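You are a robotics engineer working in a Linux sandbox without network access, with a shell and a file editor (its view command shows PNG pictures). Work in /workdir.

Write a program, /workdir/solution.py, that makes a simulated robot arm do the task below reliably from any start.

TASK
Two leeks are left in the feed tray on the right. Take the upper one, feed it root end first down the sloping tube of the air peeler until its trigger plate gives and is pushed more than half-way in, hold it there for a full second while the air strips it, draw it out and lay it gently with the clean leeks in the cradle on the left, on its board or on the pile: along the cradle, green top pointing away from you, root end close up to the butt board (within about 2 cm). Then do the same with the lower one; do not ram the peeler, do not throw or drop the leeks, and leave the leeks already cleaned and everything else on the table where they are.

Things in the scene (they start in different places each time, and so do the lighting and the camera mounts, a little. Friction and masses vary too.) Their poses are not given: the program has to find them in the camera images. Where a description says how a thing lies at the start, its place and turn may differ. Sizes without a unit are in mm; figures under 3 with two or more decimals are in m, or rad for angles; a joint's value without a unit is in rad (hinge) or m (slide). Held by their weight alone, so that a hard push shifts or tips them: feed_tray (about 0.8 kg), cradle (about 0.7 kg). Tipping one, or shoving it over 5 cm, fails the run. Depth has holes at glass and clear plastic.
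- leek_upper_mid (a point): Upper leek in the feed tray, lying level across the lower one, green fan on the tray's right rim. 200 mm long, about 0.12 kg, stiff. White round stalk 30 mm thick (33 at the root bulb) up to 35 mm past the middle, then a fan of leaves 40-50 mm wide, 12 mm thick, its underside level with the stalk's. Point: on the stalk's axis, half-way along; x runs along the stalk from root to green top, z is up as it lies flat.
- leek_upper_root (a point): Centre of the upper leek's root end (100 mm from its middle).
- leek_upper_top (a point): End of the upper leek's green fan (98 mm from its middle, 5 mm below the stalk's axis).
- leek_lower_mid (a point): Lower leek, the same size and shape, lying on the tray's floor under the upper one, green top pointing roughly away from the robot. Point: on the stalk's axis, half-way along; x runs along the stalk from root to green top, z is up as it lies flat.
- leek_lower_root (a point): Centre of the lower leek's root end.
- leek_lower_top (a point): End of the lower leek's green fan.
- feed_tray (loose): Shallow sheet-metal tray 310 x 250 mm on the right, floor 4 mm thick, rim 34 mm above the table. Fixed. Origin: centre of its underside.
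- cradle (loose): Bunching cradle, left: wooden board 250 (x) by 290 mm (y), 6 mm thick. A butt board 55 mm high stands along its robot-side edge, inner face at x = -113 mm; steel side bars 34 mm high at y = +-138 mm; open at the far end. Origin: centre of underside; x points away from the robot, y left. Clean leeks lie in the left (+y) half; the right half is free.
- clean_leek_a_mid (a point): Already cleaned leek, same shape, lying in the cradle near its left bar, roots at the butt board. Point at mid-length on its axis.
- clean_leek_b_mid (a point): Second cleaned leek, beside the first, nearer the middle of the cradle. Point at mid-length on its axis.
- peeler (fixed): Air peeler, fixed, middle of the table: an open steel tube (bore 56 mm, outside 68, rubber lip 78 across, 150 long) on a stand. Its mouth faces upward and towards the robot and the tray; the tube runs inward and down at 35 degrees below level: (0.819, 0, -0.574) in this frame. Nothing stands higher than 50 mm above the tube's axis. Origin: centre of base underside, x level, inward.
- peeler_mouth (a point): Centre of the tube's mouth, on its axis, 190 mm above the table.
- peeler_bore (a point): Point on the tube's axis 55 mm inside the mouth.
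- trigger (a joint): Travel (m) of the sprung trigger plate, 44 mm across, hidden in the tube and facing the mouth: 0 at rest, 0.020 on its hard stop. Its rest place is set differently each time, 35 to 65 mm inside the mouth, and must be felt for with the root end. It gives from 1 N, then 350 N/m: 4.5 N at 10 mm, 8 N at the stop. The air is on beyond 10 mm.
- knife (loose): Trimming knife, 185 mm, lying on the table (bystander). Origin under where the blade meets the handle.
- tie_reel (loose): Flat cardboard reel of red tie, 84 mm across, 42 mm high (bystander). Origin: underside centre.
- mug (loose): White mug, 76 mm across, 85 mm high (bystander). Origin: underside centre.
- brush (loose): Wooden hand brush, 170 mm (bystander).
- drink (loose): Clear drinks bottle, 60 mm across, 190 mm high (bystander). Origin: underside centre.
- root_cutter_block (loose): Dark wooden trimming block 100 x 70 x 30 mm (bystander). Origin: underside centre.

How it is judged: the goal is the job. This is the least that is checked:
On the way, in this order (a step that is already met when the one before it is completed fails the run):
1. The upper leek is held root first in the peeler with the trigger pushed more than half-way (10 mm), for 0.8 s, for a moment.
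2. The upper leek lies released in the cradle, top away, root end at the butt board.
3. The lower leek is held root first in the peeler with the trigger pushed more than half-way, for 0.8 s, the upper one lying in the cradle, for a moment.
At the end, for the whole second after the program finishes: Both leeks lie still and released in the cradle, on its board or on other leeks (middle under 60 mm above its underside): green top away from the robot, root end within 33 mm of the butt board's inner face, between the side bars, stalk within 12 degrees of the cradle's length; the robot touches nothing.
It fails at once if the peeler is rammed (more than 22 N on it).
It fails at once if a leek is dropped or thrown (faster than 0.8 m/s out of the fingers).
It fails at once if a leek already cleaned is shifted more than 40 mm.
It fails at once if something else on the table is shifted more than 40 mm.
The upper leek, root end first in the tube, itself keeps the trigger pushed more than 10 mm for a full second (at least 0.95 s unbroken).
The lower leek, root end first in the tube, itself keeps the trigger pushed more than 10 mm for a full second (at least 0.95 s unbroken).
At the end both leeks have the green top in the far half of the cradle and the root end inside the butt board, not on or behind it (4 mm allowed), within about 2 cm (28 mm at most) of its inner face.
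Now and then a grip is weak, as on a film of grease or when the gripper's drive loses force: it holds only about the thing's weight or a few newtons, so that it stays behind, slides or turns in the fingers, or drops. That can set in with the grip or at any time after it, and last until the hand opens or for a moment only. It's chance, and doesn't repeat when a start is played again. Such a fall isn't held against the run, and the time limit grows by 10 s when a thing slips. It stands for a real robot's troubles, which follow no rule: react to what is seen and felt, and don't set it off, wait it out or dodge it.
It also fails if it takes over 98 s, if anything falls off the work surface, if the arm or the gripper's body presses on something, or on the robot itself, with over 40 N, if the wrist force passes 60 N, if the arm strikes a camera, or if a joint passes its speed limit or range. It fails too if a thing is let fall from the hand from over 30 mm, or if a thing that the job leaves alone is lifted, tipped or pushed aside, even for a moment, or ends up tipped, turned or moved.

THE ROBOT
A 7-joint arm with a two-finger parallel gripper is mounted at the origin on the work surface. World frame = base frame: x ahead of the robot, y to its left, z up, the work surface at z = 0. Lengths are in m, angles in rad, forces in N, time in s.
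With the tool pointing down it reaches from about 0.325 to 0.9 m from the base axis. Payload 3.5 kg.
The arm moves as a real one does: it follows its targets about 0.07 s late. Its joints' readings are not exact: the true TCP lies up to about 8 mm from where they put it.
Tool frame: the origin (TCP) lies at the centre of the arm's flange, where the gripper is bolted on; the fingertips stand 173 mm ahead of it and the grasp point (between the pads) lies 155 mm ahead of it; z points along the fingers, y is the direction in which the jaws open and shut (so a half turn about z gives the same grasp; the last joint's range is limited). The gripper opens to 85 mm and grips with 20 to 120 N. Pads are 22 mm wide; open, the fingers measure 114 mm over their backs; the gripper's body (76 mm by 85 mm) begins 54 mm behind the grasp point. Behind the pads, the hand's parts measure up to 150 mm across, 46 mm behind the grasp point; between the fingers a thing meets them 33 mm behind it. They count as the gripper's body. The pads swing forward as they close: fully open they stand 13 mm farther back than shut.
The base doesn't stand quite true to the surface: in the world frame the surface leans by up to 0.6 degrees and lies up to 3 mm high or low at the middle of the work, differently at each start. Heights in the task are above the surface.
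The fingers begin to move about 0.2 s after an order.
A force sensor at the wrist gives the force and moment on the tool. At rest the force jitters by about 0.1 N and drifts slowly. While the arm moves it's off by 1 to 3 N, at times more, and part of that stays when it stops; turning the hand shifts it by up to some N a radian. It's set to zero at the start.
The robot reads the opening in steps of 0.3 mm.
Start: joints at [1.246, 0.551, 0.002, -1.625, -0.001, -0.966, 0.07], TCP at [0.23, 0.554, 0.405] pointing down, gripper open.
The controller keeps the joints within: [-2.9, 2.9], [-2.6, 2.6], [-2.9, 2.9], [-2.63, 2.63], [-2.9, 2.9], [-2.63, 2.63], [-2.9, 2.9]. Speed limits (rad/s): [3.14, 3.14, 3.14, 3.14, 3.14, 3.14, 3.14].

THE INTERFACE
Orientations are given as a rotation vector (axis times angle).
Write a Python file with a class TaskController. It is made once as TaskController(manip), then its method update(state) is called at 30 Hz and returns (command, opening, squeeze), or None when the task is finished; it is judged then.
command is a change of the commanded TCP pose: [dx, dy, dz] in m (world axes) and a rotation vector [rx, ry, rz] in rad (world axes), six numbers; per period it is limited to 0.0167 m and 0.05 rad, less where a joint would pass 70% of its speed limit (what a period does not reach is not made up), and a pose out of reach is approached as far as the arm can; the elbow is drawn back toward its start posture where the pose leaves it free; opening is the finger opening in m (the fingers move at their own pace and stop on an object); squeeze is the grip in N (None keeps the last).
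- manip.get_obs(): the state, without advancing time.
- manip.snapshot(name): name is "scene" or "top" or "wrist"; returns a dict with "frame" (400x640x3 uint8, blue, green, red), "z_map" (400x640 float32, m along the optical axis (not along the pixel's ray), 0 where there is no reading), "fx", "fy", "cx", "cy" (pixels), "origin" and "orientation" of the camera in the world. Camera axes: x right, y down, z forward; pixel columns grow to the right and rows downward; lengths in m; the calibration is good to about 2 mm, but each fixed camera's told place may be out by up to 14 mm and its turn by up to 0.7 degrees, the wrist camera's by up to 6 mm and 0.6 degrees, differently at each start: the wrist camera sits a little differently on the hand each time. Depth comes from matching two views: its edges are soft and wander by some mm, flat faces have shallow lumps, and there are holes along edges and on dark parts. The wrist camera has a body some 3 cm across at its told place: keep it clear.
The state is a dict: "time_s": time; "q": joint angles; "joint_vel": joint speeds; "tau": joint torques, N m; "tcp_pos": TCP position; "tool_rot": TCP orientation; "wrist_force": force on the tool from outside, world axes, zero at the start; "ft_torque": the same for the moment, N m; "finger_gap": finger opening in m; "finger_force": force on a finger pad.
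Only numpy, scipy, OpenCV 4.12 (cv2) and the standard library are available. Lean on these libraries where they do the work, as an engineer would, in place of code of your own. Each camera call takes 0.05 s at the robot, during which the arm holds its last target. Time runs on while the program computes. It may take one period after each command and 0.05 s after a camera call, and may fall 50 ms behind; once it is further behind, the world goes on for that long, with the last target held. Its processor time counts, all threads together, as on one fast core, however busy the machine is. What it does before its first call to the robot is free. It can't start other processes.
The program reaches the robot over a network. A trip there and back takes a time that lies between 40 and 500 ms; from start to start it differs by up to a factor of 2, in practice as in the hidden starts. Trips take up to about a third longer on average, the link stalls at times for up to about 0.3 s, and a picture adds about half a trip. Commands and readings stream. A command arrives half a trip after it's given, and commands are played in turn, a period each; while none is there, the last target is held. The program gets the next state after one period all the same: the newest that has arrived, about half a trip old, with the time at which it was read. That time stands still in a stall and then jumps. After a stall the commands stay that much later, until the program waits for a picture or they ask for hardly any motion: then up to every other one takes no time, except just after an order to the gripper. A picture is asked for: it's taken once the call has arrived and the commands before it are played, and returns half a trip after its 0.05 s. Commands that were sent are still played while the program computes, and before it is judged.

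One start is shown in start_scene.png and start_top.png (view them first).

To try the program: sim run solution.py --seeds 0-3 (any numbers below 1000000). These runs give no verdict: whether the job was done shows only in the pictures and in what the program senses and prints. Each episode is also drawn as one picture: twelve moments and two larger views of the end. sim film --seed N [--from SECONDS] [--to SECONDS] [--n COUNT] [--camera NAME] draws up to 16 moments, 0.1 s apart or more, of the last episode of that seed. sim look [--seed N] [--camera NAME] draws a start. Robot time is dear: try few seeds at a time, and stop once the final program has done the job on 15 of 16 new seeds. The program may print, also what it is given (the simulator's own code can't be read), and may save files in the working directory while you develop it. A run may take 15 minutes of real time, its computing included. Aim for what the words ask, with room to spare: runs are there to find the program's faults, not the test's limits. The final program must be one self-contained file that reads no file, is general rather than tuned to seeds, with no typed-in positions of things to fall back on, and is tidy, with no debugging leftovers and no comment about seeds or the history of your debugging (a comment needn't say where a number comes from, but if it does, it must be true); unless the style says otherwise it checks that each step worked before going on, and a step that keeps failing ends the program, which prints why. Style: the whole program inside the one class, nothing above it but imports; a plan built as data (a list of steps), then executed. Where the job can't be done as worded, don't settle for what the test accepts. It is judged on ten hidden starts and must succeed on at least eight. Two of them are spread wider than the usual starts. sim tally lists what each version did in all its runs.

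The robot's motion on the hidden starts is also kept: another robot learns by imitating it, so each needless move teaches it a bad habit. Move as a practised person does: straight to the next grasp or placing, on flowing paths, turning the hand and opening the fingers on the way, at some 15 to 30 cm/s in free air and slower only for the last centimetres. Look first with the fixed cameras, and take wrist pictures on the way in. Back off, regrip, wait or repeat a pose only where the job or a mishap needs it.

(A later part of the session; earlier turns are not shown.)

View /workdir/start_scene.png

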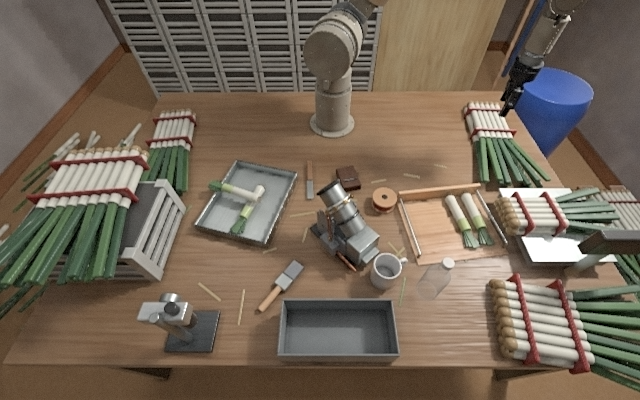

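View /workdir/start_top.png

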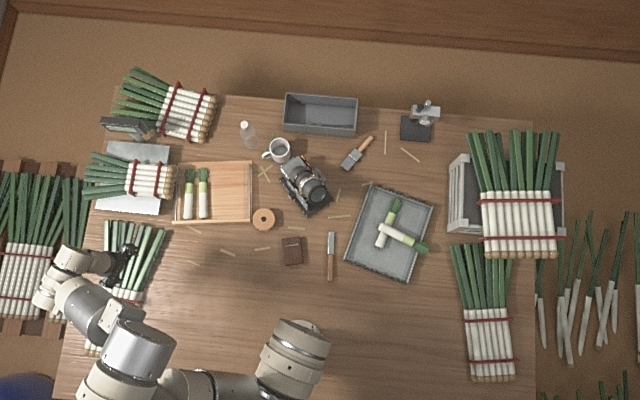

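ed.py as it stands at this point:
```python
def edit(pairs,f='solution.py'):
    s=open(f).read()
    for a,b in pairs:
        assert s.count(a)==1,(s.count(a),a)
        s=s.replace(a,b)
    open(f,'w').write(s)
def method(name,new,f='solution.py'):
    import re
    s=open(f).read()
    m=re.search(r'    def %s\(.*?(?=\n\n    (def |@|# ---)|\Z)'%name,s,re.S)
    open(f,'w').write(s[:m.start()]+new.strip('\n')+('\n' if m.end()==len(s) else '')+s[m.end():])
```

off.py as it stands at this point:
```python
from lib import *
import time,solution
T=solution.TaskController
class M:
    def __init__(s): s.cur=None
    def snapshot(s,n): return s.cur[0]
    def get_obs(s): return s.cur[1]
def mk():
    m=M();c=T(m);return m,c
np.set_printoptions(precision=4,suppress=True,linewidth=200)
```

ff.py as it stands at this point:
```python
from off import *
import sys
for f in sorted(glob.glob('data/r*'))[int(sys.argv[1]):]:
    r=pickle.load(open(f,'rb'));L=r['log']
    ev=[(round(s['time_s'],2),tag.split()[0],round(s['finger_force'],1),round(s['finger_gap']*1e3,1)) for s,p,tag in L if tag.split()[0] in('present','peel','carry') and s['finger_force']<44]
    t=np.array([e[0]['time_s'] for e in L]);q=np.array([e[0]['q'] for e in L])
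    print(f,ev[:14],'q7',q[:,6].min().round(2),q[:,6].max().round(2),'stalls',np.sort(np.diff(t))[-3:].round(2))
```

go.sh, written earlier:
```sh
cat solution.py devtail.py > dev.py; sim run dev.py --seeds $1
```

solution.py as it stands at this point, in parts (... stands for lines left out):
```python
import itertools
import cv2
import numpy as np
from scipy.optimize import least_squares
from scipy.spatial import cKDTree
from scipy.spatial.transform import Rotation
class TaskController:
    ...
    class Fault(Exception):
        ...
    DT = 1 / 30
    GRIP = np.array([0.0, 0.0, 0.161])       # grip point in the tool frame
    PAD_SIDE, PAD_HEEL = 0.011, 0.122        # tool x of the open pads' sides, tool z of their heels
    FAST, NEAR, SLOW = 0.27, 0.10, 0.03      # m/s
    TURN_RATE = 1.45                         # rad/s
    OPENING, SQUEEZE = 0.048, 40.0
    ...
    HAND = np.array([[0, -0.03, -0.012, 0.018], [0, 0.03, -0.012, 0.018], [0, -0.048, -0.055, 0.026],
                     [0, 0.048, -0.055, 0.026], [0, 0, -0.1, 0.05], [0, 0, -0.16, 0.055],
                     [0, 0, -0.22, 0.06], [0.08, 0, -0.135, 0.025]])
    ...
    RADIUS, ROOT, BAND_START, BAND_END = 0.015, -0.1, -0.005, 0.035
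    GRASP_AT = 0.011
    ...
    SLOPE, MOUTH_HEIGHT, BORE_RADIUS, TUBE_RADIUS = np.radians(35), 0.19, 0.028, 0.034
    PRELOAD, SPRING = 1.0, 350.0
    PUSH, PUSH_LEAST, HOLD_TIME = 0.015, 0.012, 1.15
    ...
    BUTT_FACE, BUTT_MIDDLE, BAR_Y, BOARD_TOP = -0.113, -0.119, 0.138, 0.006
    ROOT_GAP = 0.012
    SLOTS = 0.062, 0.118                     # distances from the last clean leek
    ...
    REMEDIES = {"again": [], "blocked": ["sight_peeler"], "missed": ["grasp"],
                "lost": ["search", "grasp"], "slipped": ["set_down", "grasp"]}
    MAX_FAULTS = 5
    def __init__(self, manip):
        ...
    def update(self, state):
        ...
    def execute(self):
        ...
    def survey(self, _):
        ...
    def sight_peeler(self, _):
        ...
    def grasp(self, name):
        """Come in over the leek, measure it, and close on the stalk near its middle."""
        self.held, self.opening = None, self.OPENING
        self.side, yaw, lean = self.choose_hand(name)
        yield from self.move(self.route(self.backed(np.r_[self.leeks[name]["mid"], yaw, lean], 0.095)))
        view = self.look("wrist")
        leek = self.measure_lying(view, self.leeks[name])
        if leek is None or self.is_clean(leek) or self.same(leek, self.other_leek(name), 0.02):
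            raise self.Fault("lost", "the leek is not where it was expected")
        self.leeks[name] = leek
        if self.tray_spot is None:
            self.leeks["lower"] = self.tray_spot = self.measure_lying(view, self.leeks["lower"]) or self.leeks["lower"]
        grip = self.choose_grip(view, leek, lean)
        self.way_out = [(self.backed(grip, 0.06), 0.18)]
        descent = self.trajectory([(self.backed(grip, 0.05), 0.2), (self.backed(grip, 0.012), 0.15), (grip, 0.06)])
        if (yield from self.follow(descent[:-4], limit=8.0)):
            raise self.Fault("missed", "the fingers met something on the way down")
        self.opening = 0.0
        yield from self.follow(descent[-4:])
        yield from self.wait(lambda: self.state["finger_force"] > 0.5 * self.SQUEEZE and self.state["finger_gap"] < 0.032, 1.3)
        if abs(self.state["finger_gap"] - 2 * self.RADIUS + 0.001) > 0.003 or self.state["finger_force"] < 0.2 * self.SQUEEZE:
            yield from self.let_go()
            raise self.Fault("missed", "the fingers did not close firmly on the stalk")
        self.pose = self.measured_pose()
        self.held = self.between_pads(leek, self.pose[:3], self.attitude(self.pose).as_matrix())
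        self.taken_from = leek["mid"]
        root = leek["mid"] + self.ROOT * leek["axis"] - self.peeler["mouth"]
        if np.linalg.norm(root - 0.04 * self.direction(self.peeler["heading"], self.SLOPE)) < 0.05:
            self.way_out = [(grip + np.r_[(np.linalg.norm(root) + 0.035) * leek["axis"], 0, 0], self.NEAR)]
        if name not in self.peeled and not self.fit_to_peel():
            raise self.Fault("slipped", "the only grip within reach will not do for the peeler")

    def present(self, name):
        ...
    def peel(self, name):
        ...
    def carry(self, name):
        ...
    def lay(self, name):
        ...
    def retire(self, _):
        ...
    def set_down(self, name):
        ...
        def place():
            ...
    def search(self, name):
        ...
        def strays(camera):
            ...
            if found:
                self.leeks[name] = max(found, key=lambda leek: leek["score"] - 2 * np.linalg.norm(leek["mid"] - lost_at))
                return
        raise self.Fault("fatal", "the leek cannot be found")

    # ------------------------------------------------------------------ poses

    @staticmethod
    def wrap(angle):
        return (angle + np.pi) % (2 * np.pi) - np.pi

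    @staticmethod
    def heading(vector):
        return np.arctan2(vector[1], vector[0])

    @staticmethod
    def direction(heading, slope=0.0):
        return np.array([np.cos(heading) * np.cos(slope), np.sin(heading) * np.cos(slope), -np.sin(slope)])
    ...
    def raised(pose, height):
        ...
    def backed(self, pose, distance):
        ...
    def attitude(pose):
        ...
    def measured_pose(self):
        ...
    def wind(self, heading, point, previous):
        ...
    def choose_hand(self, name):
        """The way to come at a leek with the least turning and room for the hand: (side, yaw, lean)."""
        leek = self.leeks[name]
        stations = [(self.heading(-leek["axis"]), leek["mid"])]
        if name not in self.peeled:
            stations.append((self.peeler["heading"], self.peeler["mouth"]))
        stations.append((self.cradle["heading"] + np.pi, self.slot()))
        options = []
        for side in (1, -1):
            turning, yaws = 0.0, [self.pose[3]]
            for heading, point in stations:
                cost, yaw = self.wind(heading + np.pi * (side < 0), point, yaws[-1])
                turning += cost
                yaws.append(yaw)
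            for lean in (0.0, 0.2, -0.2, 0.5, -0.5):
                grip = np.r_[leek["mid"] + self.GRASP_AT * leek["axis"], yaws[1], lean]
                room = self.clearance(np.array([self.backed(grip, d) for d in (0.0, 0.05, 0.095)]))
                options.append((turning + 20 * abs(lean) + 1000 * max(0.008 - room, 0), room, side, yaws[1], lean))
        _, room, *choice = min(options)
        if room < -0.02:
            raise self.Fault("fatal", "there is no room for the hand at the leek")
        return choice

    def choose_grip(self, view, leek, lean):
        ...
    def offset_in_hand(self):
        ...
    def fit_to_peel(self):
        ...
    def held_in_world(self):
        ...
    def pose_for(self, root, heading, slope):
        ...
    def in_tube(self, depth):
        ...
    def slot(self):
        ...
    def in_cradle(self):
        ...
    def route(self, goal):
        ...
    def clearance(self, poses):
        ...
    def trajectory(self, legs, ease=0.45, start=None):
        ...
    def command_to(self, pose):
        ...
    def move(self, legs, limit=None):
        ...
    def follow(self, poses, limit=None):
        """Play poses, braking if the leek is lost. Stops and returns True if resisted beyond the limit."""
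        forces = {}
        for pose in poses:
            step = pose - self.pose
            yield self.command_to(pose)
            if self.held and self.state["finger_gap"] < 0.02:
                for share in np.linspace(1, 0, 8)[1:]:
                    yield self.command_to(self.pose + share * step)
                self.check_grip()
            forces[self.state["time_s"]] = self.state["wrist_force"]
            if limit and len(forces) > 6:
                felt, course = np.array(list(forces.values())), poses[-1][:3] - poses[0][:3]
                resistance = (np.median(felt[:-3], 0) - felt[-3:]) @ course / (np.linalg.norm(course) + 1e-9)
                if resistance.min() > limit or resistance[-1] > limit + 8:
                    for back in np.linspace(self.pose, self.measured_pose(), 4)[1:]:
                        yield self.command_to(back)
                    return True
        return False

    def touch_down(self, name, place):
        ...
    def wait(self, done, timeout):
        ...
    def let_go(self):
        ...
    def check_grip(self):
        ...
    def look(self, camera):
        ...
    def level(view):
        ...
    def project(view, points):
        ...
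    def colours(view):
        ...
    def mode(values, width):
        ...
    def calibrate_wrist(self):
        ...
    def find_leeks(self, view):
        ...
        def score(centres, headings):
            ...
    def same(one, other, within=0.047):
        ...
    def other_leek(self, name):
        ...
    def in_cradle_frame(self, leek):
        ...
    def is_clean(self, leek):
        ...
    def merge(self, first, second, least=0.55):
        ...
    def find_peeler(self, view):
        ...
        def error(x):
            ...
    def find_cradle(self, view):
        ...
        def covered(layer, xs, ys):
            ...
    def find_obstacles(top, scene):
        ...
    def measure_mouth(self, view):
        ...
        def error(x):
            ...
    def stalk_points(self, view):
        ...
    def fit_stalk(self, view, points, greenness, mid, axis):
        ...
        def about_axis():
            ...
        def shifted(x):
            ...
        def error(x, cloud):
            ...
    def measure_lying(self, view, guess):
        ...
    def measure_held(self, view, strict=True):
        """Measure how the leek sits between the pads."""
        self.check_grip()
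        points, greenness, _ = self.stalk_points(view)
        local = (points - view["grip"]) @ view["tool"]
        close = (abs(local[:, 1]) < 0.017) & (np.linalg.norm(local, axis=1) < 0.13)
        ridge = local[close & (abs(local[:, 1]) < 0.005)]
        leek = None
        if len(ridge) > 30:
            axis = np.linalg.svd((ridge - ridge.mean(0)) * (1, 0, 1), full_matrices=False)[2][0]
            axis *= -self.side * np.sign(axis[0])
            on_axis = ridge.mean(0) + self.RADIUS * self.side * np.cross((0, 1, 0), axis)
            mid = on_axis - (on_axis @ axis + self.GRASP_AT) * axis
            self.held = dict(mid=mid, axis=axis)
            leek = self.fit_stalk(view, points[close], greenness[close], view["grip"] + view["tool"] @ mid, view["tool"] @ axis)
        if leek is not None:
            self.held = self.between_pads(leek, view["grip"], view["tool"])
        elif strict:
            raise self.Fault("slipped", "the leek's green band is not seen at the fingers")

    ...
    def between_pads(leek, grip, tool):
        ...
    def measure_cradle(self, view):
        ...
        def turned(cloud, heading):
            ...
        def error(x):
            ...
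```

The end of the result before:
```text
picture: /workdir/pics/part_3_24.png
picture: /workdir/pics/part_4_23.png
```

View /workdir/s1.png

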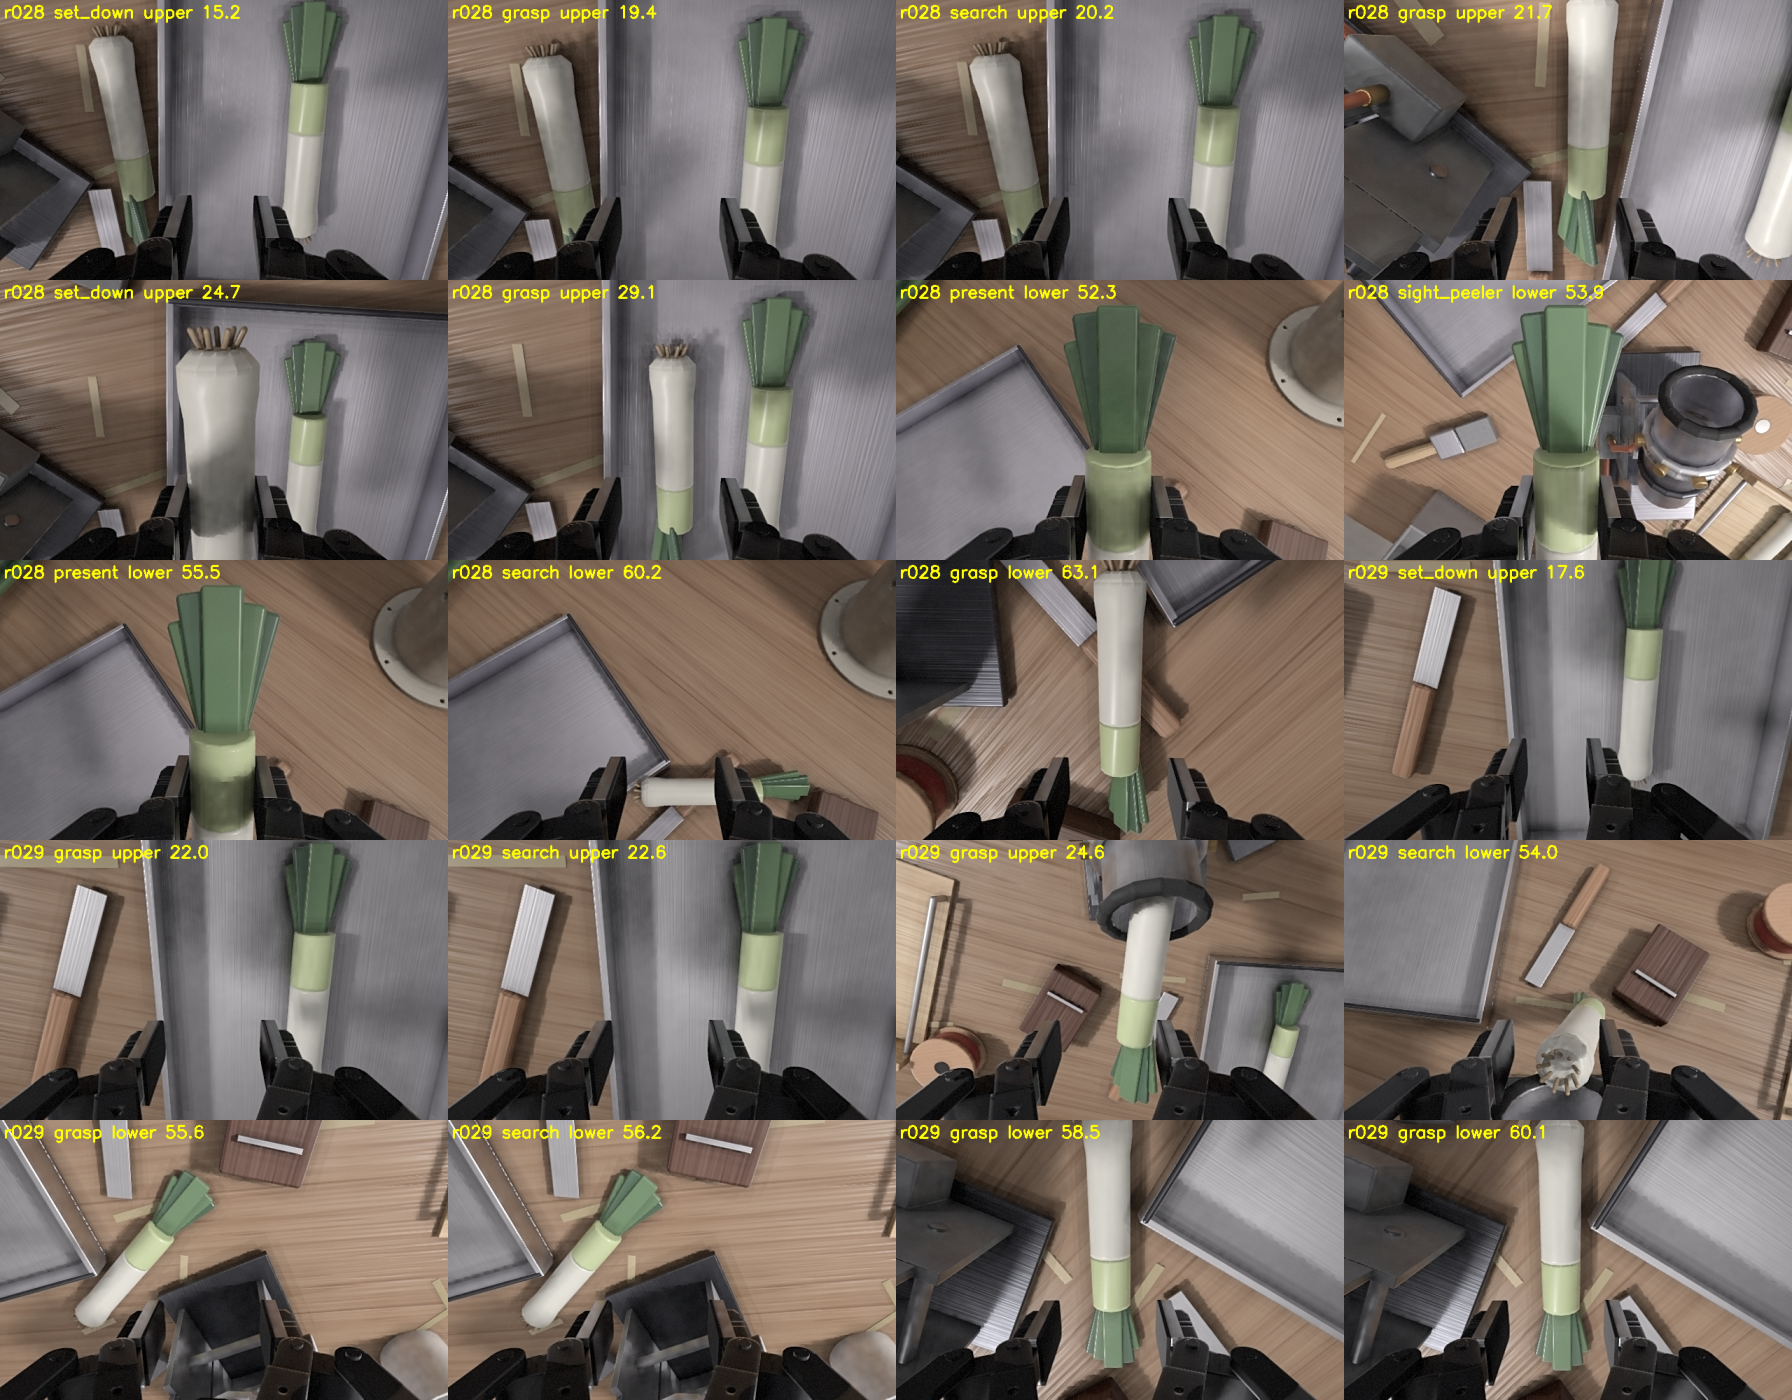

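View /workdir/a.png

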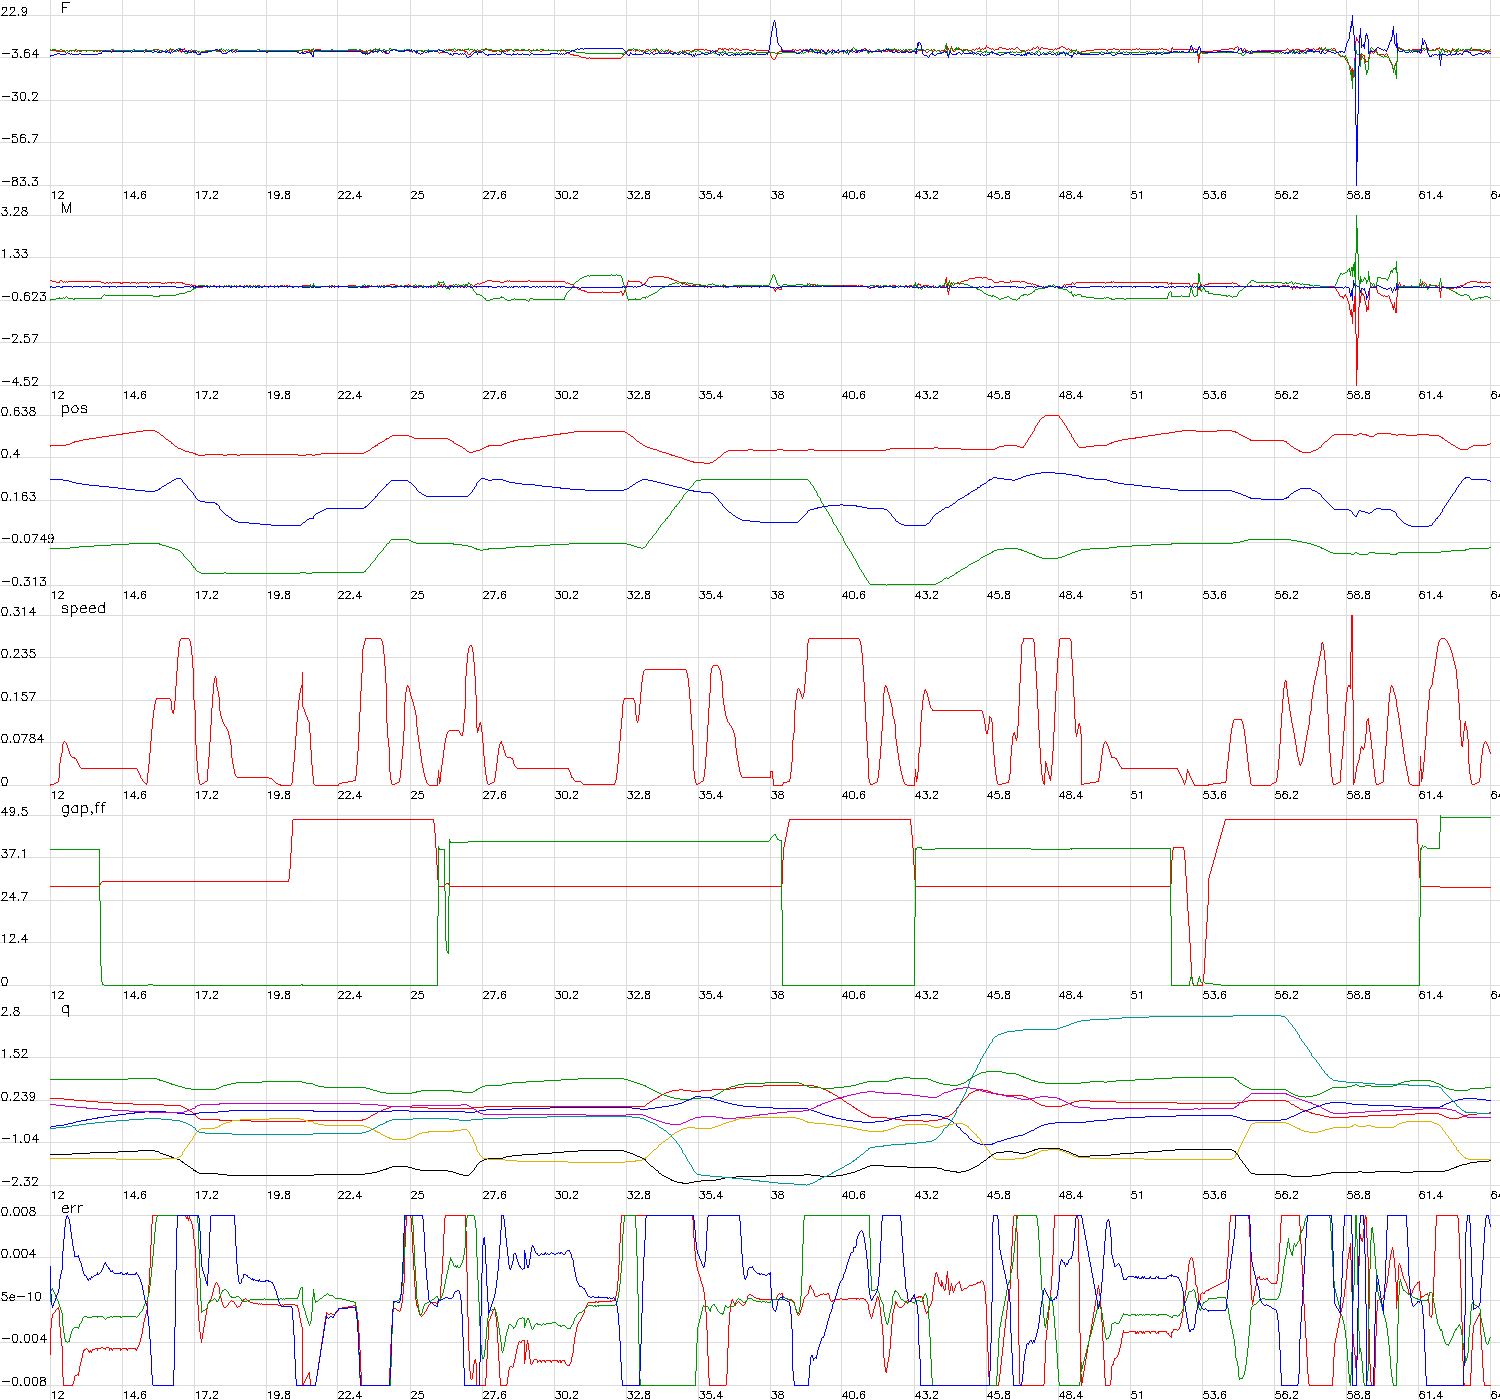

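```bash
cd /workdir; python3 - <<'E'
from ed import *
edit([
('''        yield from self.move(self.route(self.backed(np.r_[self.leeks[name]["mid"], yaw, lean], 0.095)))
''','''        yield from self.move(self.route(self.over(np.r_[self.leeks[name]["mid"], yaw, lean])))
'''),
('''        self.way_out = [(self.backed(grip, 0.06), 0.18)]
        descent = self.trajectory([(self.backed(grip, 0.05), 0.2), (self.backed(grip, 0.012), 0.15), (grip, 0.06)])
''','''        speed = self.NEAR if self.below_mouth(grip) else 0.18
        self.way_out = [(self.backed(grip, 0.045), speed), (self.over(grip, 0.07), speed)]
        descent = self.trajectory([(self.backed(grip, 0.045), speed), (self.backed(grip, 0.012), speed), (grip, 0.06)])
'''),
('''                room = self.clearance(np.array([self.backed(grip, d) for d in (0.0, 0.05, 0.095)]))
''','''                room = self.clearance(np.array([grip, self.backed(grip, 0.045), self.over(grip)]))
'''),
('''    @staticmethod
    def attitude(pose):''','''    def below_mouth(self, grip):
        return grip[2] < 0.1 and np.linalg.norm(grip[:2] - self.peeler["mouth"][:2]) < 0.14

    def over(self, grip, height=0.095):
        """Where the hand comes from to reach a grip: above it, and aslant where the lip overhangs."""
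        pose = self.backed(grip, height)
        if self.below_mouth(grip):
            pose[:3] += 0.045 * self.direction(self.heading(grip[:3] - self.peeler["mouth"]))
        return pose

    @staticmethod
    def attitude(pose):'''),
('self.measured_pose(), 4)[1:]','self.measured_pose(), 6)[1:]'),
('''        leek = None
        if len(ridge) > 30:
            axis = np.linalg.svd((ridge - ridge.mean(0)) * (1, 0, 1), full_matrices=False)[2][0]
            axis *= -self.side * np.sign(axis[0])
            on_axis = ridge.mean(0) + self.RADIUS * self.side * np.cross((0, 1, 0), axis)
            mid = on_axis - (on_axis @ axis + self.GRASP_AT) * axis
            self.held = dict(mid=mid, axis=axis)
            leek = self.fit_stalk(view, points[close], greenness[close], view["grip"] + view["tool"] @ mid, view["tool"] @ axis)
''','''        leek = None
        if len(ridge) > 30:
            axis = np.linalg.svd((ridge - ridge.mean(0)) * (1, 0, 1), full_matrices=False)[2][0]
            axis *= -self.side * np.sign(axis[0])
            on_axis = ridge.mean(0) + self.RADIUS * self.side * np.cross((0, 1, 0), axis)
            mid = on_axis - (on_axis @ axis + self.GRASP_AT) * axis
            self.held = dict(mid=mid, axis=axis)
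            leek = self.fit_stalk(view, points[close], greenness[close],
                                  view["grip"] + view["tool"] @ mid, view["tool"] @ axis)
        elif self.state["finger_force"] < 0.5:
            raise self.Fault("lost", "the leek is neither seen nor felt in the hand")
'''),
])
E
cat > ff.py <<'E'
from off import *
import sys
for f in sorted(glob.glob('data/r*'))[int(sys.argv[1]):]:
    L=pickle.load(open(f,'rb'))['log'];tg=None;ev=[];prev=''
    for s,p,tag in L:
        k=tag.split()[0]
        if prev=='grasp' and k!='grasp': tg=s['time_s'];low=False
        if tg and k in('present','peel','carry') :
            if s['time_s']>tg+.1 and s['finger_force']<25 and not low: ev.append((k,round(s['time_s']-tg,2)));low=True
        prev=k
    print(f,ev)
E
python3 ff.py 0; echo "[('peel upper',2.7,0.5,0.04)]" > inj.txt; bash go.sh 24-25
```

```bash
cd /workdir; sed -n 1,480p solution.py
```

```text
data/r012_4560.pkl [('present', 1.47)]
data/r013_4562.pkl []
data/r014_6865.pkl []
data/r015_6864.pkl []
data/r016_6866.pkl []
data/r017_6863.pkl []
data/r018_9162.pkl []
data/r019_9255.pkl []
data/r020_9230.pkl []
data/r021_9304.pkl [('present', 0.36)]
data/r022_16025.pkl [('present', 1.37), ('carry', 8.13)]
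data/r023_19336.pkl [('present', 1.2), ('carry', 9.48)]
data/r024_19335.pkl [('present', 0.27), ('carry', 8.26)]
data/r025_21398.pkl []
data/r026_21395.pkl [('peel', 3.08), ('present', 1.43)]
data/r027_23828.pkl [('present', 0.27), ('peel', 3.94), ('present', 0.26), ('peel', 9.23)]
data/r028_23827.pkl [('peel', 3.85), ('peel', 9.1)]
data/r029_23828.pkl [('present', 0.27), ('peel', 3.94), ('present', 0.26), ('peel', 9.23)]
seed 24: ran (51.08 s, 0.25 s of it while the program computed)
  peaks (forces smoothed over 0.04 s; joint_speed as a share of its limit): {'wrist_N': 6.98, 'joint_speed': 0.58}
  printed:
      7.1 grasp upper side 1 slide 0.7 tilt 0.7 dz -0.1 gap 28.6 ff 39
      9.5 present upper side 1 slide 0.0 tilt 0.7 dz 0.2 gap 28.6 ff 40
     12.4 peel upper depth 69.5 push -0.2..4.4 max 4.4 lat 1.3
    12.4 s, peel upper: the leek slides back instead of pushing the trigger
    injected ('peel upper', 2.7, 0.5, 0.04) at 12.024999999999999
     13.2 set_down upper 
    13.2 s, set_down upper: the leek is no longer between the fingers
     13.9 search upper 
     17.0 grasp upper side 1 slide 0.4 tilt 1.5 dz -1.0 gap 28.6 ff 39
     19.6 present upper side 1 slide 1.0 tilt 1.4 dz -1.0 gap 28.6 ff 40
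     24.0 peel upper depth 73.3 push 6.1..6.3 max 6.3 lat 0.8
     27.2 carry upper side 1 slide 1.0 tilt 1.4 dz -0.9 gap 28.6 ff 40
     30.9 lay upper root [ 11.7 -17.6  23.8] ang -0.8 last_y 0.036
     35.5 grasp lower side -1 slide 0.3 tilt -0.0 dz 0.6 gap 28.6 ff 40
     38.8 present lower side -1 slide -0.4 tilt -0.1 dz 0.7 gap 28.6 ff 40
     43.0 peel lower depth 73.6 push 6.1..6.3 max 6.4 lat 1.5
     46.3 carry lower side -1 slide -0.4 tilt 0.0 dz 0.7 gap 28.6 ff 40
     48.5 lay lower root [ 12.1 -82.4  21.1] ang 0.6 last_y 0.036
     49.5 retire None 
    Both leeks are peeled and lie in the cradle.
    data/r030_28274.pkl
seed 25: ran (63.38 s, 0.18 s of it while the program computed)
  peaks (forces smoothed over 0.04 s; joint_speed as a share of its limit): {'wrist_N': 16.15, 'joint_speed': 0.58}
  printed:
      7.4 grasp upper side 1 slide 0.4 tilt 0.3 dz -0.6 gap 28.6 ff 37
     10.4 present upper side 1 slide -0.5 tilt 0.3 dz -0.6 gap 28.6 ff 39
     13.2 peel upper depth 51.5 push -1.0..6.2 max 6.2 lat 1.0
    13.2 s, peel upper: the leek slides back instead of pushing the trigger
    injected ('peel upper', 2.7, 0.5, 0.04) at 12.7167
     14.0 set_down upper 
    14.0 s, set_down upper: the leek is no longer between the fingers
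     14.7 search upper 
     17.4 grasp upper side 1 slide -15.5 tilt 0.8 dz 4.0 gap 28.6 ff 35
    17.4 s, grasp upper: the only grip within reach will not do for the peeler
     22.7 set_down upper 
     25.2 grasp upper side 1 slide 0.1 tilt 0.8 dz 0.1 gap 29.0 ff 39
     27.7 present upper side 1 slide 1.0 tilt 0.4 dz -0.2 gap 28.6 ff 39
     31.2 peel upper depth 50.6 push 6.1..6.3 max 6.3 lat 0.9
     34.5 carry upper side 1 slide 1.0 tilt 0.5 dz -0.2 gap 28.6 ff 39
     38.6 lay upper root [ 12.  -29.6  27. ] ang 2.3 last_y 0.036
     43.8 grasp lower side -1 slide 0.5 tilt 0.8 dz 0.7 gap 28.6 ff 39
     44.6 present lower side -1 slide 0.5 tilt 0.8 dz 0.7 gap 0.0 ff 0
    44.6 s, present lower: the leek is no longer between the fingers
     46.9 grasp lower side -1 slide -0.3 tilt 0.7 dz -0.6 gap 28.6 ff 40
     50.5 present lower side -1 slide -1.0 tilt 0.9 dz -1.0 gap 28.6 ff 39
     54.1 peel lower depth 50.4 push 6.0..6.2 max 6.2 lat 1.0
     57.5 carry lower side -1 slide -1.5 tilt 0.9 dz -0.9 gap 28.6 ff 39
     61.0 lay lower root [ 11.6 -82.   24.6] ang 0.6 last_y 0.036
     62.0 retire None 
    Both leeks are peeled and lie in the cradle.
    data/r031_28275.pkl
seed 24 drawn, picture: /workdir/pics/film_32_24.png
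seed 25 drawn, picture: /workdir/pics/film_32_25.png
2 run
```

```text
import itertools

import cv2
import numpy as np
from scipy.optimize import least_squares
from scipy.spatial import cKDTree
from scipy.spatial.transform import Rotation


class TaskController:
    """Takes two leeks from the tray, through the air peeler, into the cradle.

    A hand pose is (x, y, z, yaw, pitch) of the grip point, where a held leek's axis runs. Yaw is
    not wrapped, so that it also tells which way the last joint is wound. A leek is a dict with
    its "mid" point and its "axis" from root to top. Steps are generators of commands.
    """

    class Fault(Exception):
        """A step did not work; the arguments are the kind of remedy and the reason."""

    # Robot
    DT = 1 / 30
    GRIP = np.array([0.0, 0.0, 0.161])       # grip point in the tool frame
    PAD_SIDE, PAD_HEEL = 0.011, 0.122        # tool x of the open pads' sides, tool z of their heels
    FAST, NEAR, SLOW = 0.27, 0.10, 0.03      # m/s
    TURN_RATE = 1.45                         # rad/s
    OPENING, SQUEEZE = 0.048, 40.0
    # Spheres around the hand and the wrist camera: x, y, z from the grip point, radius
    HAND = np.array([[0, -0.03, -0.012, 0.018], [0, 0.03, -0.012, 0.018], [0, -0.048, -0.055, 0.026],
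                     [0, 0.048, -0.055, 0.026], [0, 0, -0.1, 0.05], [0, 0, -0.16, 0.055],
                     [0, 0, -0.22, 0.06], [0.08, 0, -0.135, 0.025]])

    # Leek, along its axis from the middle
    RADIUS, ROOT, BAND_START, BAND_END = 0.015, -0.1, -0.005, 0.035
    GRASP_AT = 0.011

    # Peeler
    SLOPE, MOUTH_HEIGHT, BORE_RADIUS, TUBE_RADIUS = np.radians(35), 0.19, 0.028, 0.034
    PRELOAD, SPRING = 1.0, 350.0
    PUSH, PUSH_LEAST, HOLD_TIME = 0.015, 0.012, 1.15

    # Cradle, in its own frame
    BUTT_FACE, BUTT_MIDDLE, BAR_Y, BOARD_TOP = -0.113, -0.119, 0.138, 0.006
    ROOT_GAP = 0.012
    SLOTS = 0.062, 0.118                     # distances from the last clean leek

    # Steps to run after a fault, before the leek's pending leg is taken up again
    REMEDIES = {"again": [], "blocked": ["sight_peeler"], "missed": ["grasp"],
                "lost": ["search", "grasp"], "slipped": ["set_down", "grasp"]}
    MAX_FAULTS = 5

    def __init__(self, manip):
        self.manip = manip
        self.state = self.pose = None        # latest readings, commanded hand pose
        self.opening = 0.085
        self.mount, self.mount_error = None, np.zeros(3)
        self.peeler = self.cradle = self.obstacles = self.tray_spot = None
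        self.leeks, self.peeled = {}, set()  # where each leek last lay; those already peeled
        self.laid = 0
        self.held = None                     # the leek in the hand, in the tool frame
        self.taken_from = None               # where it was picked up
        self.side = 1                        # +1: tool x points to the root, -1: to the top
        self.way_out = []                    # legs that the next motion has to start with
        self.faults = {}                     # count for each leek
        self.plan = [("survey", None), ("sight_peeler", None)]
        for leek in ("upper", "lower"):
            self.plan += [(step, leek) for step in ("grasp", "present", "peel", "carry", "lay")]
        self.plan.append(("retire", None))
        self.commands = self.execute()

    def update(self, state):
        self.state = state
        command = next(self.commands, None)
        return None if command is None else (command, self.opening, self.SQUEEZE)

    def execute(self):
        todo = list(self.plan)
        while todo:
            step, leek = todo.pop(0)
            try:
                yield from getattr(self, step)(leek)
            except self.Fault as fault:
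                kind, reason = fault.args
                self.faults[leek] = self.faults.get(leek, 0) + 1
                print(f"{self.state['time_s']:.1f} s, {step} {leek or ''}: {reason}")
                if kind not in self.REMEDIES or self.faults[leek] > self.MAX_FAULTS:
                    print("Giving up: " + reason)
                    return
                pending = ["carry", "lay"] if leek in self.peeled else ["present", "peel", "carry", "lay"]
                todo = [(s, leek) for s in self.REMEDIES[kind] + pending] + [t for t in todo if t[1] != leek]
        print("Both leeks are peeled and lie in the cradle.")

    # ------------------------------------------------------------------ steps

    def survey(self, _):
        """Find everything roughly with the fixed cameras; calibrate the wrist camera."""
        for _ in range(3):
            top, scene = self.look("top"), self.look("scene")
            leeks = self.merge(self.find_leeks(top), self.find_leeks(scene))
            feed = [leek for leek in leeks if leek["mid"][1] < 0 and leek["mid"][2] < 0.08][:2]
            self.peeler, self.cradle = self.find_peeler(scene), self.find_cradle(scene)
            if len(feed) == 2 and self.peeler and self.cradle:
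                break
            yield np.zeros(6)
        else:
            raise self.Fault("fatal", "the fixed cameras do not show two leeks, the peeler and the cradle")
        self.leeks["lower"], self.leeks["upper"] = sorted(feed, key=lambda leek: leek["mid"][2])
        self.obstacles = self.find_obstacles(top, scene)
        self.calibrate_wrist()
        self.pose = self.measured_pose()

    def sight_peeler(self, _):
        """Measure the tube's mouth with the wrist camera, the first time in passing to the tray."""
        yaw = self.pose[3] if self.held else np.mean([self.pose[3], self.choose_hand("upper")[1]])
        aside = 0.11 if self.held else 0.075
        rough = self.peeler["mouth"]
        beside = rough - 0.025 * self.direction(yaw) - aside * self.direction(yaw - np.pi / 2)
        yield from self.move(self.route(np.r_[beside + (0, 0, 0.12), yaw, 0]))
        self.measure_mouth(self.look("wrist"))
        self.obstacles = cKDTree(self.obstacles.data + self.peeler["mouth"] - rough)
        self.pose = self.measured_pose()

    def grasp(self, name):
        """Come in over the leek, measure it, and close on the stalk near its middle."""
        self.held, self.opening = None, self.OPENING
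        self.side, yaw, lean = self.choose_hand(name)
        yield from self.move(self.route(self.over(np.r_[self.leeks[name]["mid"], yaw, lean])))
        view = self.look("wrist")
        leek = self.measure_lying(view, self.leeks[name])
        if leek is None or self.is_clean(leek) or self.same(leek, self.other_leek(name), 0.02):
            raise self.Fault("lost", "the leek is not where it was expected")
        self.leeks[name] = leek
        if self.tray_spot is None:
            self.leeks["lower"] = self.tray_spot = self.measure_lying(view, self.leeks["lower"]) or self.leeks["lower"]
        grip = self.choose_grip(view, leek, lean)
        speed = self.NEAR if self.below_mouth(grip) else 0.18
        self.way_out = [(self.backed(grip, 0.045), speed), (self.over(grip, 0.07), speed)]
        descent = self.trajectory([(self.backed(grip, 0.045), speed), (self.backed(grip, 0.012), speed), (grip, 0.06)])
        if (yield from self.follow(descent[:-4], limit=8.0)):
            raise self.Fault("missed", "the fingers met something on the way down")
        self.opening = 0.0
        yield from self.follow(descent[-4:])
        yield from self.wait(lambda: self.state["finger_force"] > 0.5 * self.SQUEEZE and self.state["finger_gap"] < 0.032, 1.3)
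        if abs(self.state["finger_gap"] - 2 * self.RADIUS + 0.001) > 0.003 or self.state["finger_force"] < 0.2 * self.SQUEEZE:
            yield from self.let_go()
            raise self.Fault("missed", "the fingers did not close firmly on the stalk")
        self.pose = self.measured_pose()
        self.held = self.between_pads(leek, self.pose[:3], self.attitude(self.pose).as_matrix())
        self.taken_from = leek["mid"]
        root = leek["mid"] + self.ROOT * leek["axis"] - self.peeler["mouth"]
        if np.linalg.norm(root - 0.04 * self.direction(self.peeler["heading"], self.SLOPE)) < 0.05:
            self.way_out = [(grip + np.r_[(np.linalg.norm(root) + 0.035) * leek["axis"], 0, 0], self.NEAR)]
        if name not in self.peeled and not self.fit_to_peel():
            raise self.Fault("slipped", "the only grip within reach will not do for the peeler")

    def present(self, name):
        """Bring the root end before the mouth and check how the leek sits in the hand."""
        yield from self.move(self.route(self.in_tube(-0.065)) + [(self.in_tube(-0.03), 0.18)])
        self.way_out = [(self.in_tube(-0.06), 0.15)]
        self.measure_held(self.look("wrist"))
        if not self.fit_to_peel():
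            raise self.Fault("slipped", "the leek has moved in the fingers")
        if self.state["finger_force"] < 0.2 * self.SQUEEZE:
            raise self.Fault("slipped", "the grip has gone slack")

    def peel(self, name):
        """Feel for the trigger, push it three quarters in, and hold it there.

        The trigger's travel is read from its spring force, against the force felt in the free
        part of the tube. The plate's rest depth follows from each reading; it creeps if the leek
        slides in the fingers.
        """
        inward = self.direction(self.peeler["heading"], self.SLOPE)
        origin, along = self.in_tube(0.0), np.r_[inward, 0, 0]
        self.way_out = [(origin - 0.06 * along, 0.16)]
        lead_in = self.trajectory([(origin - 0.008 * along, 0.08), (origin + 0.01 * along, 0.05), (origin + 0.04 * along, 0.03)], 0.3)
        lead_in = [pose for pose in lead_in if (pose - origin) @ along < 0.016]
        if (yield from self.follow(lead_in, limit=5.0)):
            raise self.Fault("blocked", "the root end met the mouth")
        depth, speed, aside = (self.pose - origin) @ along, self.SLOW, np.zeros(5)
        free, recent, first_rest, since, last_time = [], [], None, None, None
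        goal, deadline = 0.078, self.state["time_s"] + 9
        while self.state["time_s"] < deadline:
            self.check_grip()
            now, reached = self.state["time_s"], (self.measured_pose() - origin) @ along
            if now != last_time:
                last_time = now
                recent = recent[-3:] + [np.r_[self.state["wrist_force"], reached]]
                if reached < 0.027 or len(free) < 4:
                    free.append(self.state["wrist_force"])
                force = np.mean(recent, 0)[:3] - np.median(free[-16:], 0)
                push = -force @ inward
                across = force + push * inward
                travel = (push - self.PRELOAD) / self.SPRING
                rest = np.mean(recent, 0)[3] - travel
                if push > 12 or np.linalg.norm(across) > 10:
                    raise self.Fault("blocked", "the leek jams in the tube")
                if np.linalg.norm(across) > 2.5:
                    aside[:3] += 0.0003 * across / np.linalg.norm(across)
                if push < 0.9:
                    first_rest, goal = None, 0.078
                elif push > 1.5:
                    first_rest = rest if first_rest is None else first_rest
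                    goal = min(rest + self.PUSH, 0.088)
                    if rest - first_rest > 0.009:
                        raise self.Fault("slipped", "the leek slides back instead of pushing the trigger")
                if travel < self.PUSH_LEAST:
                    since = None
                    if reached > goal - 0.001:
                        raise self.Fault("slipped", "the trigger is not felt at full depth")
                elif since is None:
                    since = now
                elif now - since > self.HOLD_TIME:
                    self.peeled.add(name)
                    self.way_out = [(origin + aside - 0.035 * along, 0.16)]
                    return
            wanted = np.clip(6 * (min(goal, reached + 0.016) - depth), -0.01, self.SLOW)
            speed += 0.5 * ((0.0 if since and abs(goal - depth) < 0.001 else wanted) - speed)
            depth += speed * self.DT
            yield self.command_to(origin + aside + depth * along)
        raise self.Fault("slipped", "the trigger does not stay pushed")

    def carry(self, name):
        """Take the leek over its place in the cradle; measure the cradle and the leek in hand."""
        place = self.in_cradle()
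        if self.cradle["measured"]:
            yield from self.move(self.route(self.raised(place, 0.12)))
            view = self.look("wrist")
        else:
            place[:3] -= 0.065 * self.direction(self.cradle["heading"] + 0.3)    # to see the butt board
            yield from self.move(self.route(self.raised(place, 0.18)))
            view = self.look("wrist")
            self.measure_cradle(view)
        self.measure_held(view)
        slide, tilt = self.offset_in_hand()
        if abs(slide) > 0.055 or abs(tilt) > 0.4:
            raise self.Fault("slipped", "the leek has moved in the fingers")

    def lay(self, name):
        """Lower the leek on to the board, let go, and check how it lies."""
        place = self.in_cradle()
        yield from self.touch_down(name, place)
        self.way_out = [(self.raised(place, 0.075), 0.18)]
        if self.pose[2] - place[2] > 0.02:
            raise self.Fault("again", "the leek met something above the board")
        expected = self.held_in_world()
        yield from self.let_go()
        leek = self.measure_lying(self.look("wrist"), expected)
        self.leeks[name] = leek or expected
        if leek is None:
            raise self.Fault("missed", "the laid leek is not seen between the fingers")
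        local = self.in_cradle_frame(leek)
        gap = local["mid"][0] + self.ROOT * local["axis"][0] - self.BUTT_FACE
        if not -0.002 < gap < 0.022 or local["axis"][0] < np.cos(np.radians(9)):
            raise self.Fault("missed", "the leek does not lie square at the butt board")
        self.laid += 1
        self.pose = self.measured_pose()

    def retire(self, _):
        yield from self.move([(self.raised(self.pose, 0.12), 0.2)])

    def set_down(self, name):
        """Lay a badly held leek in the tray, clear of the other, so that it can be gripped afresh."""
        axis = self.direction(self.heading(self.tray_spot["axis"]))
        mid = self.tray_spot["mid"] + (0.07 * np.cross((0, 0, 1), axis) if name == "upper" else 0)

        def place():
            poses = [self.pose_for(mid + self.ROOT * a, self.heading(-a), 0.0) for a in (axis, -axis)]
            pose = min(poses, key=lambda p: abs(p[3] - self.pose[3]))
            pose[4] = np.clip(pose[4], -0.6, 0.6)
            pose[2] = max(pose[2], mid[2]) + 0.001
            return pose

        yield from self.move(self.route(self.raised(place(), 0.13)))
        self.measure_held(self.look("wrist"), strict=False)
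        yield from self.touch_down(name, place())
        lying = self.held_in_world()
        self.leeks[name] = dict(mid=lying["mid"], axis=self.direction(self.heading(lying["axis"])))
        yield from self.let_go()
        self.way_out = [(self.backed(self.pose, 0.06), 0.18)]

    def search(self, name):
        """Find a leek that has got away: from here, then from above, then with the arm swung aside."""
        self.held, self.opening = None, self.OPENING
        lost_at, other = self.pose[:3] * (1, 1, 0), self.other_leek(name)
        bearing = self.heading(lost_at)
        aside = bearing - np.copysign(0.8, bearing)
        lookouts = [None, np.r_[lost_at + (0, 0, 0.3), self.pose[3], 0],
                    np.r_[0.45 * self.direction(aside) + (0, 0, 0.33), aside, 0]]

        def strays(camera):
            view = self.look(camera)
            leeks = self.find_leeks(view)
            if camera == "wrist":
                measured = [(leek, self.measure_lying(view, leek)) for leek in leeks]
                leeks = [dict(leek, **fine) for leek, fine in measured if fine]
            twin = min((leek for leek in leeks if self.same(leek, other)), default=None,
                       key=lambda leek: np.linalg.norm(leek["mid"] - other["mid"]))
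            return [leek for leek in leeks if leek is not twin and not self.is_clean(leek)
                    and np.linalg.norm(leek["mid"] - lost_at) < 0.4 and abs(leek["mid"][1]) < 0.49]

        for lookout in lookouts:
            if lookout is None:
                yield from self.wait(lambda: False, 0.5)    # a fallen leek is still rolling
            else:
                yield from self.move(self.route(lookout))
            found = strays("wrist") or self.merge(strays("top"), strays("scene"), least=0.4)
            if found:
                self.leeks[name] = max(found, key=lambda leek: leek["score"] - 2 * np.linalg.norm(leek["mid"] - lost_at))
                return
        raise self.Fault("fatal", "the leek cannot be found")

    # ------------------------------------------------------------------ poses

    @staticmethod
    def wrap(angle):
        return (angle + np.pi) % (2 * np.pi) - np.pi

    @staticmethod
    def heading(vector):
        return np.arctan2(vector[1], vector[0])

    @staticmethod
    def direction(heading, slope=0.0):
        return np.array([np.cos(heading) * np.cos(slope), np.sin(heading) * np.cos(slope), -np.sin(slope)])

    @staticmethod
    def raised(pose, height):
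        return pose + (0, 0, height, 0, 0)

    def backed(self, pose, distance):
        """A pose drawn back along the fingers."""
        return pose - np.r_[self.attitude(pose).apply((0, 0, distance)), 0, 0]

    def below_mouth(self, grip):
        return grip[2] < 0.1 and np.linalg.norm(grip[:2] - self.peeler["mouth"][:2]) < 0.14

    def over(self, grip, height=0.095):
        """Where the hand comes from to reach a grip: above it, and aslant where the lip overhangs."""
        pose = self.backed(grip, height)
        if self.below_mouth(grip):
            pose[:3] += 0.045 * self.direction(self.heading(grip[:3] - self.peeler["mouth"]))
        return pose

    @staticmethod
    def attitude(pose):
        yaw, pitch = pose[..., 3], pose[..., 4]
        return Rotation.from_euler("ZYX", np.stack([yaw, pitch, np.full_like(yaw, np.pi)], -1))

    def measured_pose(self):
        turn = Rotation.from_rotvec(self.state["tool_rot"])
        yaw, pitch, _ = turn.as_euler("ZYX")
        wound = yaw if self.pose is None else self.pose[3]
        return np.r_[self.state["tcp_pos"] + turn.apply(self.GRIP), wound + self.wrap(yaw - wound), pitch]

    def wind(self, heading, point, previous):
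        """The winding of a heading that the wrist reaches best from a previous yaw: (cost, yaw)."""
        bearing = self.heading(point)
        options = []
        for laps in (-1, 0, 1):
            twist = self.wrap(heading - bearing) + 2 * np.pi * laps
            if abs(twist) < np.radians(184):
                strain = np.interp(np.degrees(abs(twist)), (160, 174, 184), (0, 1, 4))
                options.append((abs(bearing + twist - previous) + strain, bearing + twist))
        return min(options)

    def choose_hand(self, name):
        """The way to come at a leek with the least turning and room for the hand: (side, yaw, lean)."""
        leek = self.leeks[name]
        stations = [(self.heading(-leek["axis"]), leek["mid"])]
        if name not in self.peeled:
            stations.append((self.peeler["heading"], self.peeler["mouth"]))
        stations.append((self.cradle["heading"] + np.pi, self.slot()))
        options = []
        for side in (1, -1):
            turning, yaws = 0.0, [self.pose[3]]
            for heading, point in stations:
                cost, yaw = self.wind(heading + np.pi * (side < 0), point, yaws[-1])
                turning += cost
                yaws.append(yaw)
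            for lean in (0.0, 0.2, -0.2, 0.5, -0.5):
                grip = np.r_[leek["mid"] + self.GRASP_AT * leek["axis"], yaws[1], lean]
                room = self.clearance(np.array([grip, self.backed(grip, 0.045), self.over(grip)]))
                options.append((turning + 20 * abs(lean) + 1000 * max(0.008 - room, 0), room, side, yaws[1], lean))
        _, room, *choice = min(options)
        if room < -0.02:
            raise self.Fault("fatal", "there is no room for the hand at the leek")
        return choice

    def choose_grip(self, view, leek, lean):
        """The grip nearest the intended one at which the open fingers come down on nothing."""
        toward = -self.side * leek["axis"]
        yaw = self.pose[3] + self.wrap(self.heading(toward) - self.pose[3])
        slope = -np.arcsin(toward[2]) if abs(toward[2]) > 0.07 else 0.0
        intended = np.r_[leek["mid"] + self.GRASP_AT * leek["axis"], yaw, np.clip(slope + lean, -0.6, 0.6)]
        tool = self.attitude(intended).as_matrix()
        points = view["points"][::3, ::3][view["z_map"][::3, ::3] > 0.17]
        points = points[np.linalg.norm(np.cross(points - leek["mid"], leek["axis"]), axis=1) > self.RADIUS + 0.005]
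        options = []
        for slide, lift, aside in itertools.product((0, 0.009, -0.015, -0.03, -0.045), (0, 0.004), (0, 0.007, -0.007)):
            grip = intended + np.r_[slide * leek["axis"] + tool @ (0, aside, -lift), 0, 0]
            x, y, z = ((points - grip[:3]) @ tool).T
            fingers = (abs(x) < 0.014) & (abs(y) < self.OPENING / 2 + np.where(z < -0.002, 0.015, 0.009)) & (z < 0.011)
            links = (abs(x) < 0.022) & (abs(y) < 0.062) & (z < -0.026)
            options.append((np.sum(fingers | links), len(options), grip))
            if options[-1][0] < 60:          # a few stray points hang on every edge
                break
        in_the_way, _, grip = min(options)
        if in_the_way > 300:
            raise self.Fault("fatal", "there is no room for the fingers beside the leek")
        return grip

    def offset_in_hand(self):
        """How far the held leek has slid root-ward from the intended grip, and how far it has tilted."""
        return -self.held["mid"] @ self.held["axis"] - self.GRASP_AT, np.arcsin(self.held["axis"][2])

    def fit_to_peel(self):
        """Whether the grip leaves the hand clear of the lip at the deepest trigger setting."""
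        slide, tilt = self.offset_in_hand()
        return -0.005 < slide < 0.015 and abs(tilt) < 0.25

    def held_in_world(self):
        turn = self.attitude(self.pose)
        return dict(mid=self.pose[:3] + turn.apply(self.held["mid"]), axis=turn.apply(self.held["axis"]))

    def pose_for(self, root, heading, slope):
        """The hand pose that puts the held leek's root end at a point, aimed by heading and slope."""
        yaw = self.wind(heading + np.pi * (self.side < 0), root, self.pose[3])[1]
        pose = np.r_[root, yaw, self.side * (slope + self.offset_in_hand()[1])]
        pose[:3] -= self.attitude(pose).apply(self.held["mid"] + self.ROOT * self.held["axis"])
        return pose

    def in_tube(self, depth):
        heading = self.peeler["heading"]
        pose = self.pose_for(self.peeler["mouth"], heading, self.SLOPE)
        pose[:3] += depth * self.direction(heading, self.SLOPE)
        return pose

    def slot(self):
        """Where the next leek's root end belongs: beside the last leek, at the butt board."""
        y = max(self.cradle["last_y"] - self.SLOTS[self.laid], 0.046 - self.BAR_Y)
        local = (self.BUTT_FACE + self.ROOT_GAP, y, self.BOARD_TOP + self.RADIUS + 0.001)
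        return self.cradle["origin"] + Rotation.from_euler("z", self.cradle["heading"]).apply(local)

    def in_cradle(self):
        return self.pose_for(self.slot(), self.cradle["heading"] + np.pi, 0.0)

    # ------------------------------------------------------------------ motion

    def route(self, goal):
        """Legs from here to a goal: the way out first, then bowed as little as obstacles allow."""
        legs, self.way_out = self.way_out, []
        start = legs[-1][0] if legs else self.pose
        shares = np.linspace(0, 1, 7)[1:, None]
        straight = start + shares * (goal - start)
        bow = 4 * (shares * (1 - shares))[:, 0]
        reach = np.linalg.norm(straight[:, :2], axis=1)
        wanted = min(0.03, self.clearance(np.array([start, goal])) - 0.003)
        best = None
        for size in np.arange(0, 0.25, 0.025):
            for up, inward in ((1, 0), (0.7, 0.7)):
                vias = straight.copy()
                vias[:, 2] += up * size * bow
                vias[:, :2] *= (np.maximum(reach - inward * size * bow, np.minimum(0.39, reach + bow)) / reach)[:, None]
                room = self.clearance(self.trajectory([(pose, self.FAST) for pose in vias], start=start)[::3])
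                if best is None or room > best[0] + 0.003:
                    best = room, vias
                if room > wanted:
                    return legs + [(pose, self.FAST) for pose in vias]
        return legs + [(pose, self.FAST) for pose in best[1]]

    def clearance(self, poses):
        """Least distance between the obstacles and the hand, with its leek, over some poses."""
        spheres = self.HAND
        if self.held:
            stalk = self.held["mid"] + np.outer(np.linspace(-0.085, 0.085, 7), self.held["axis"])
            spheres = np.r_[spheres, np.c_[stalk, np.full(7, 0.02)]]
        centres = poses[:, None, :3] + np.einsum("nij,kj->nki", self.attitude(poses).as_matrix(), spheres[:, :3])
        return (self.obstacles.query(centres, distance_upper_bound=0.1)[0] - spheres[:, 3]).min()
```

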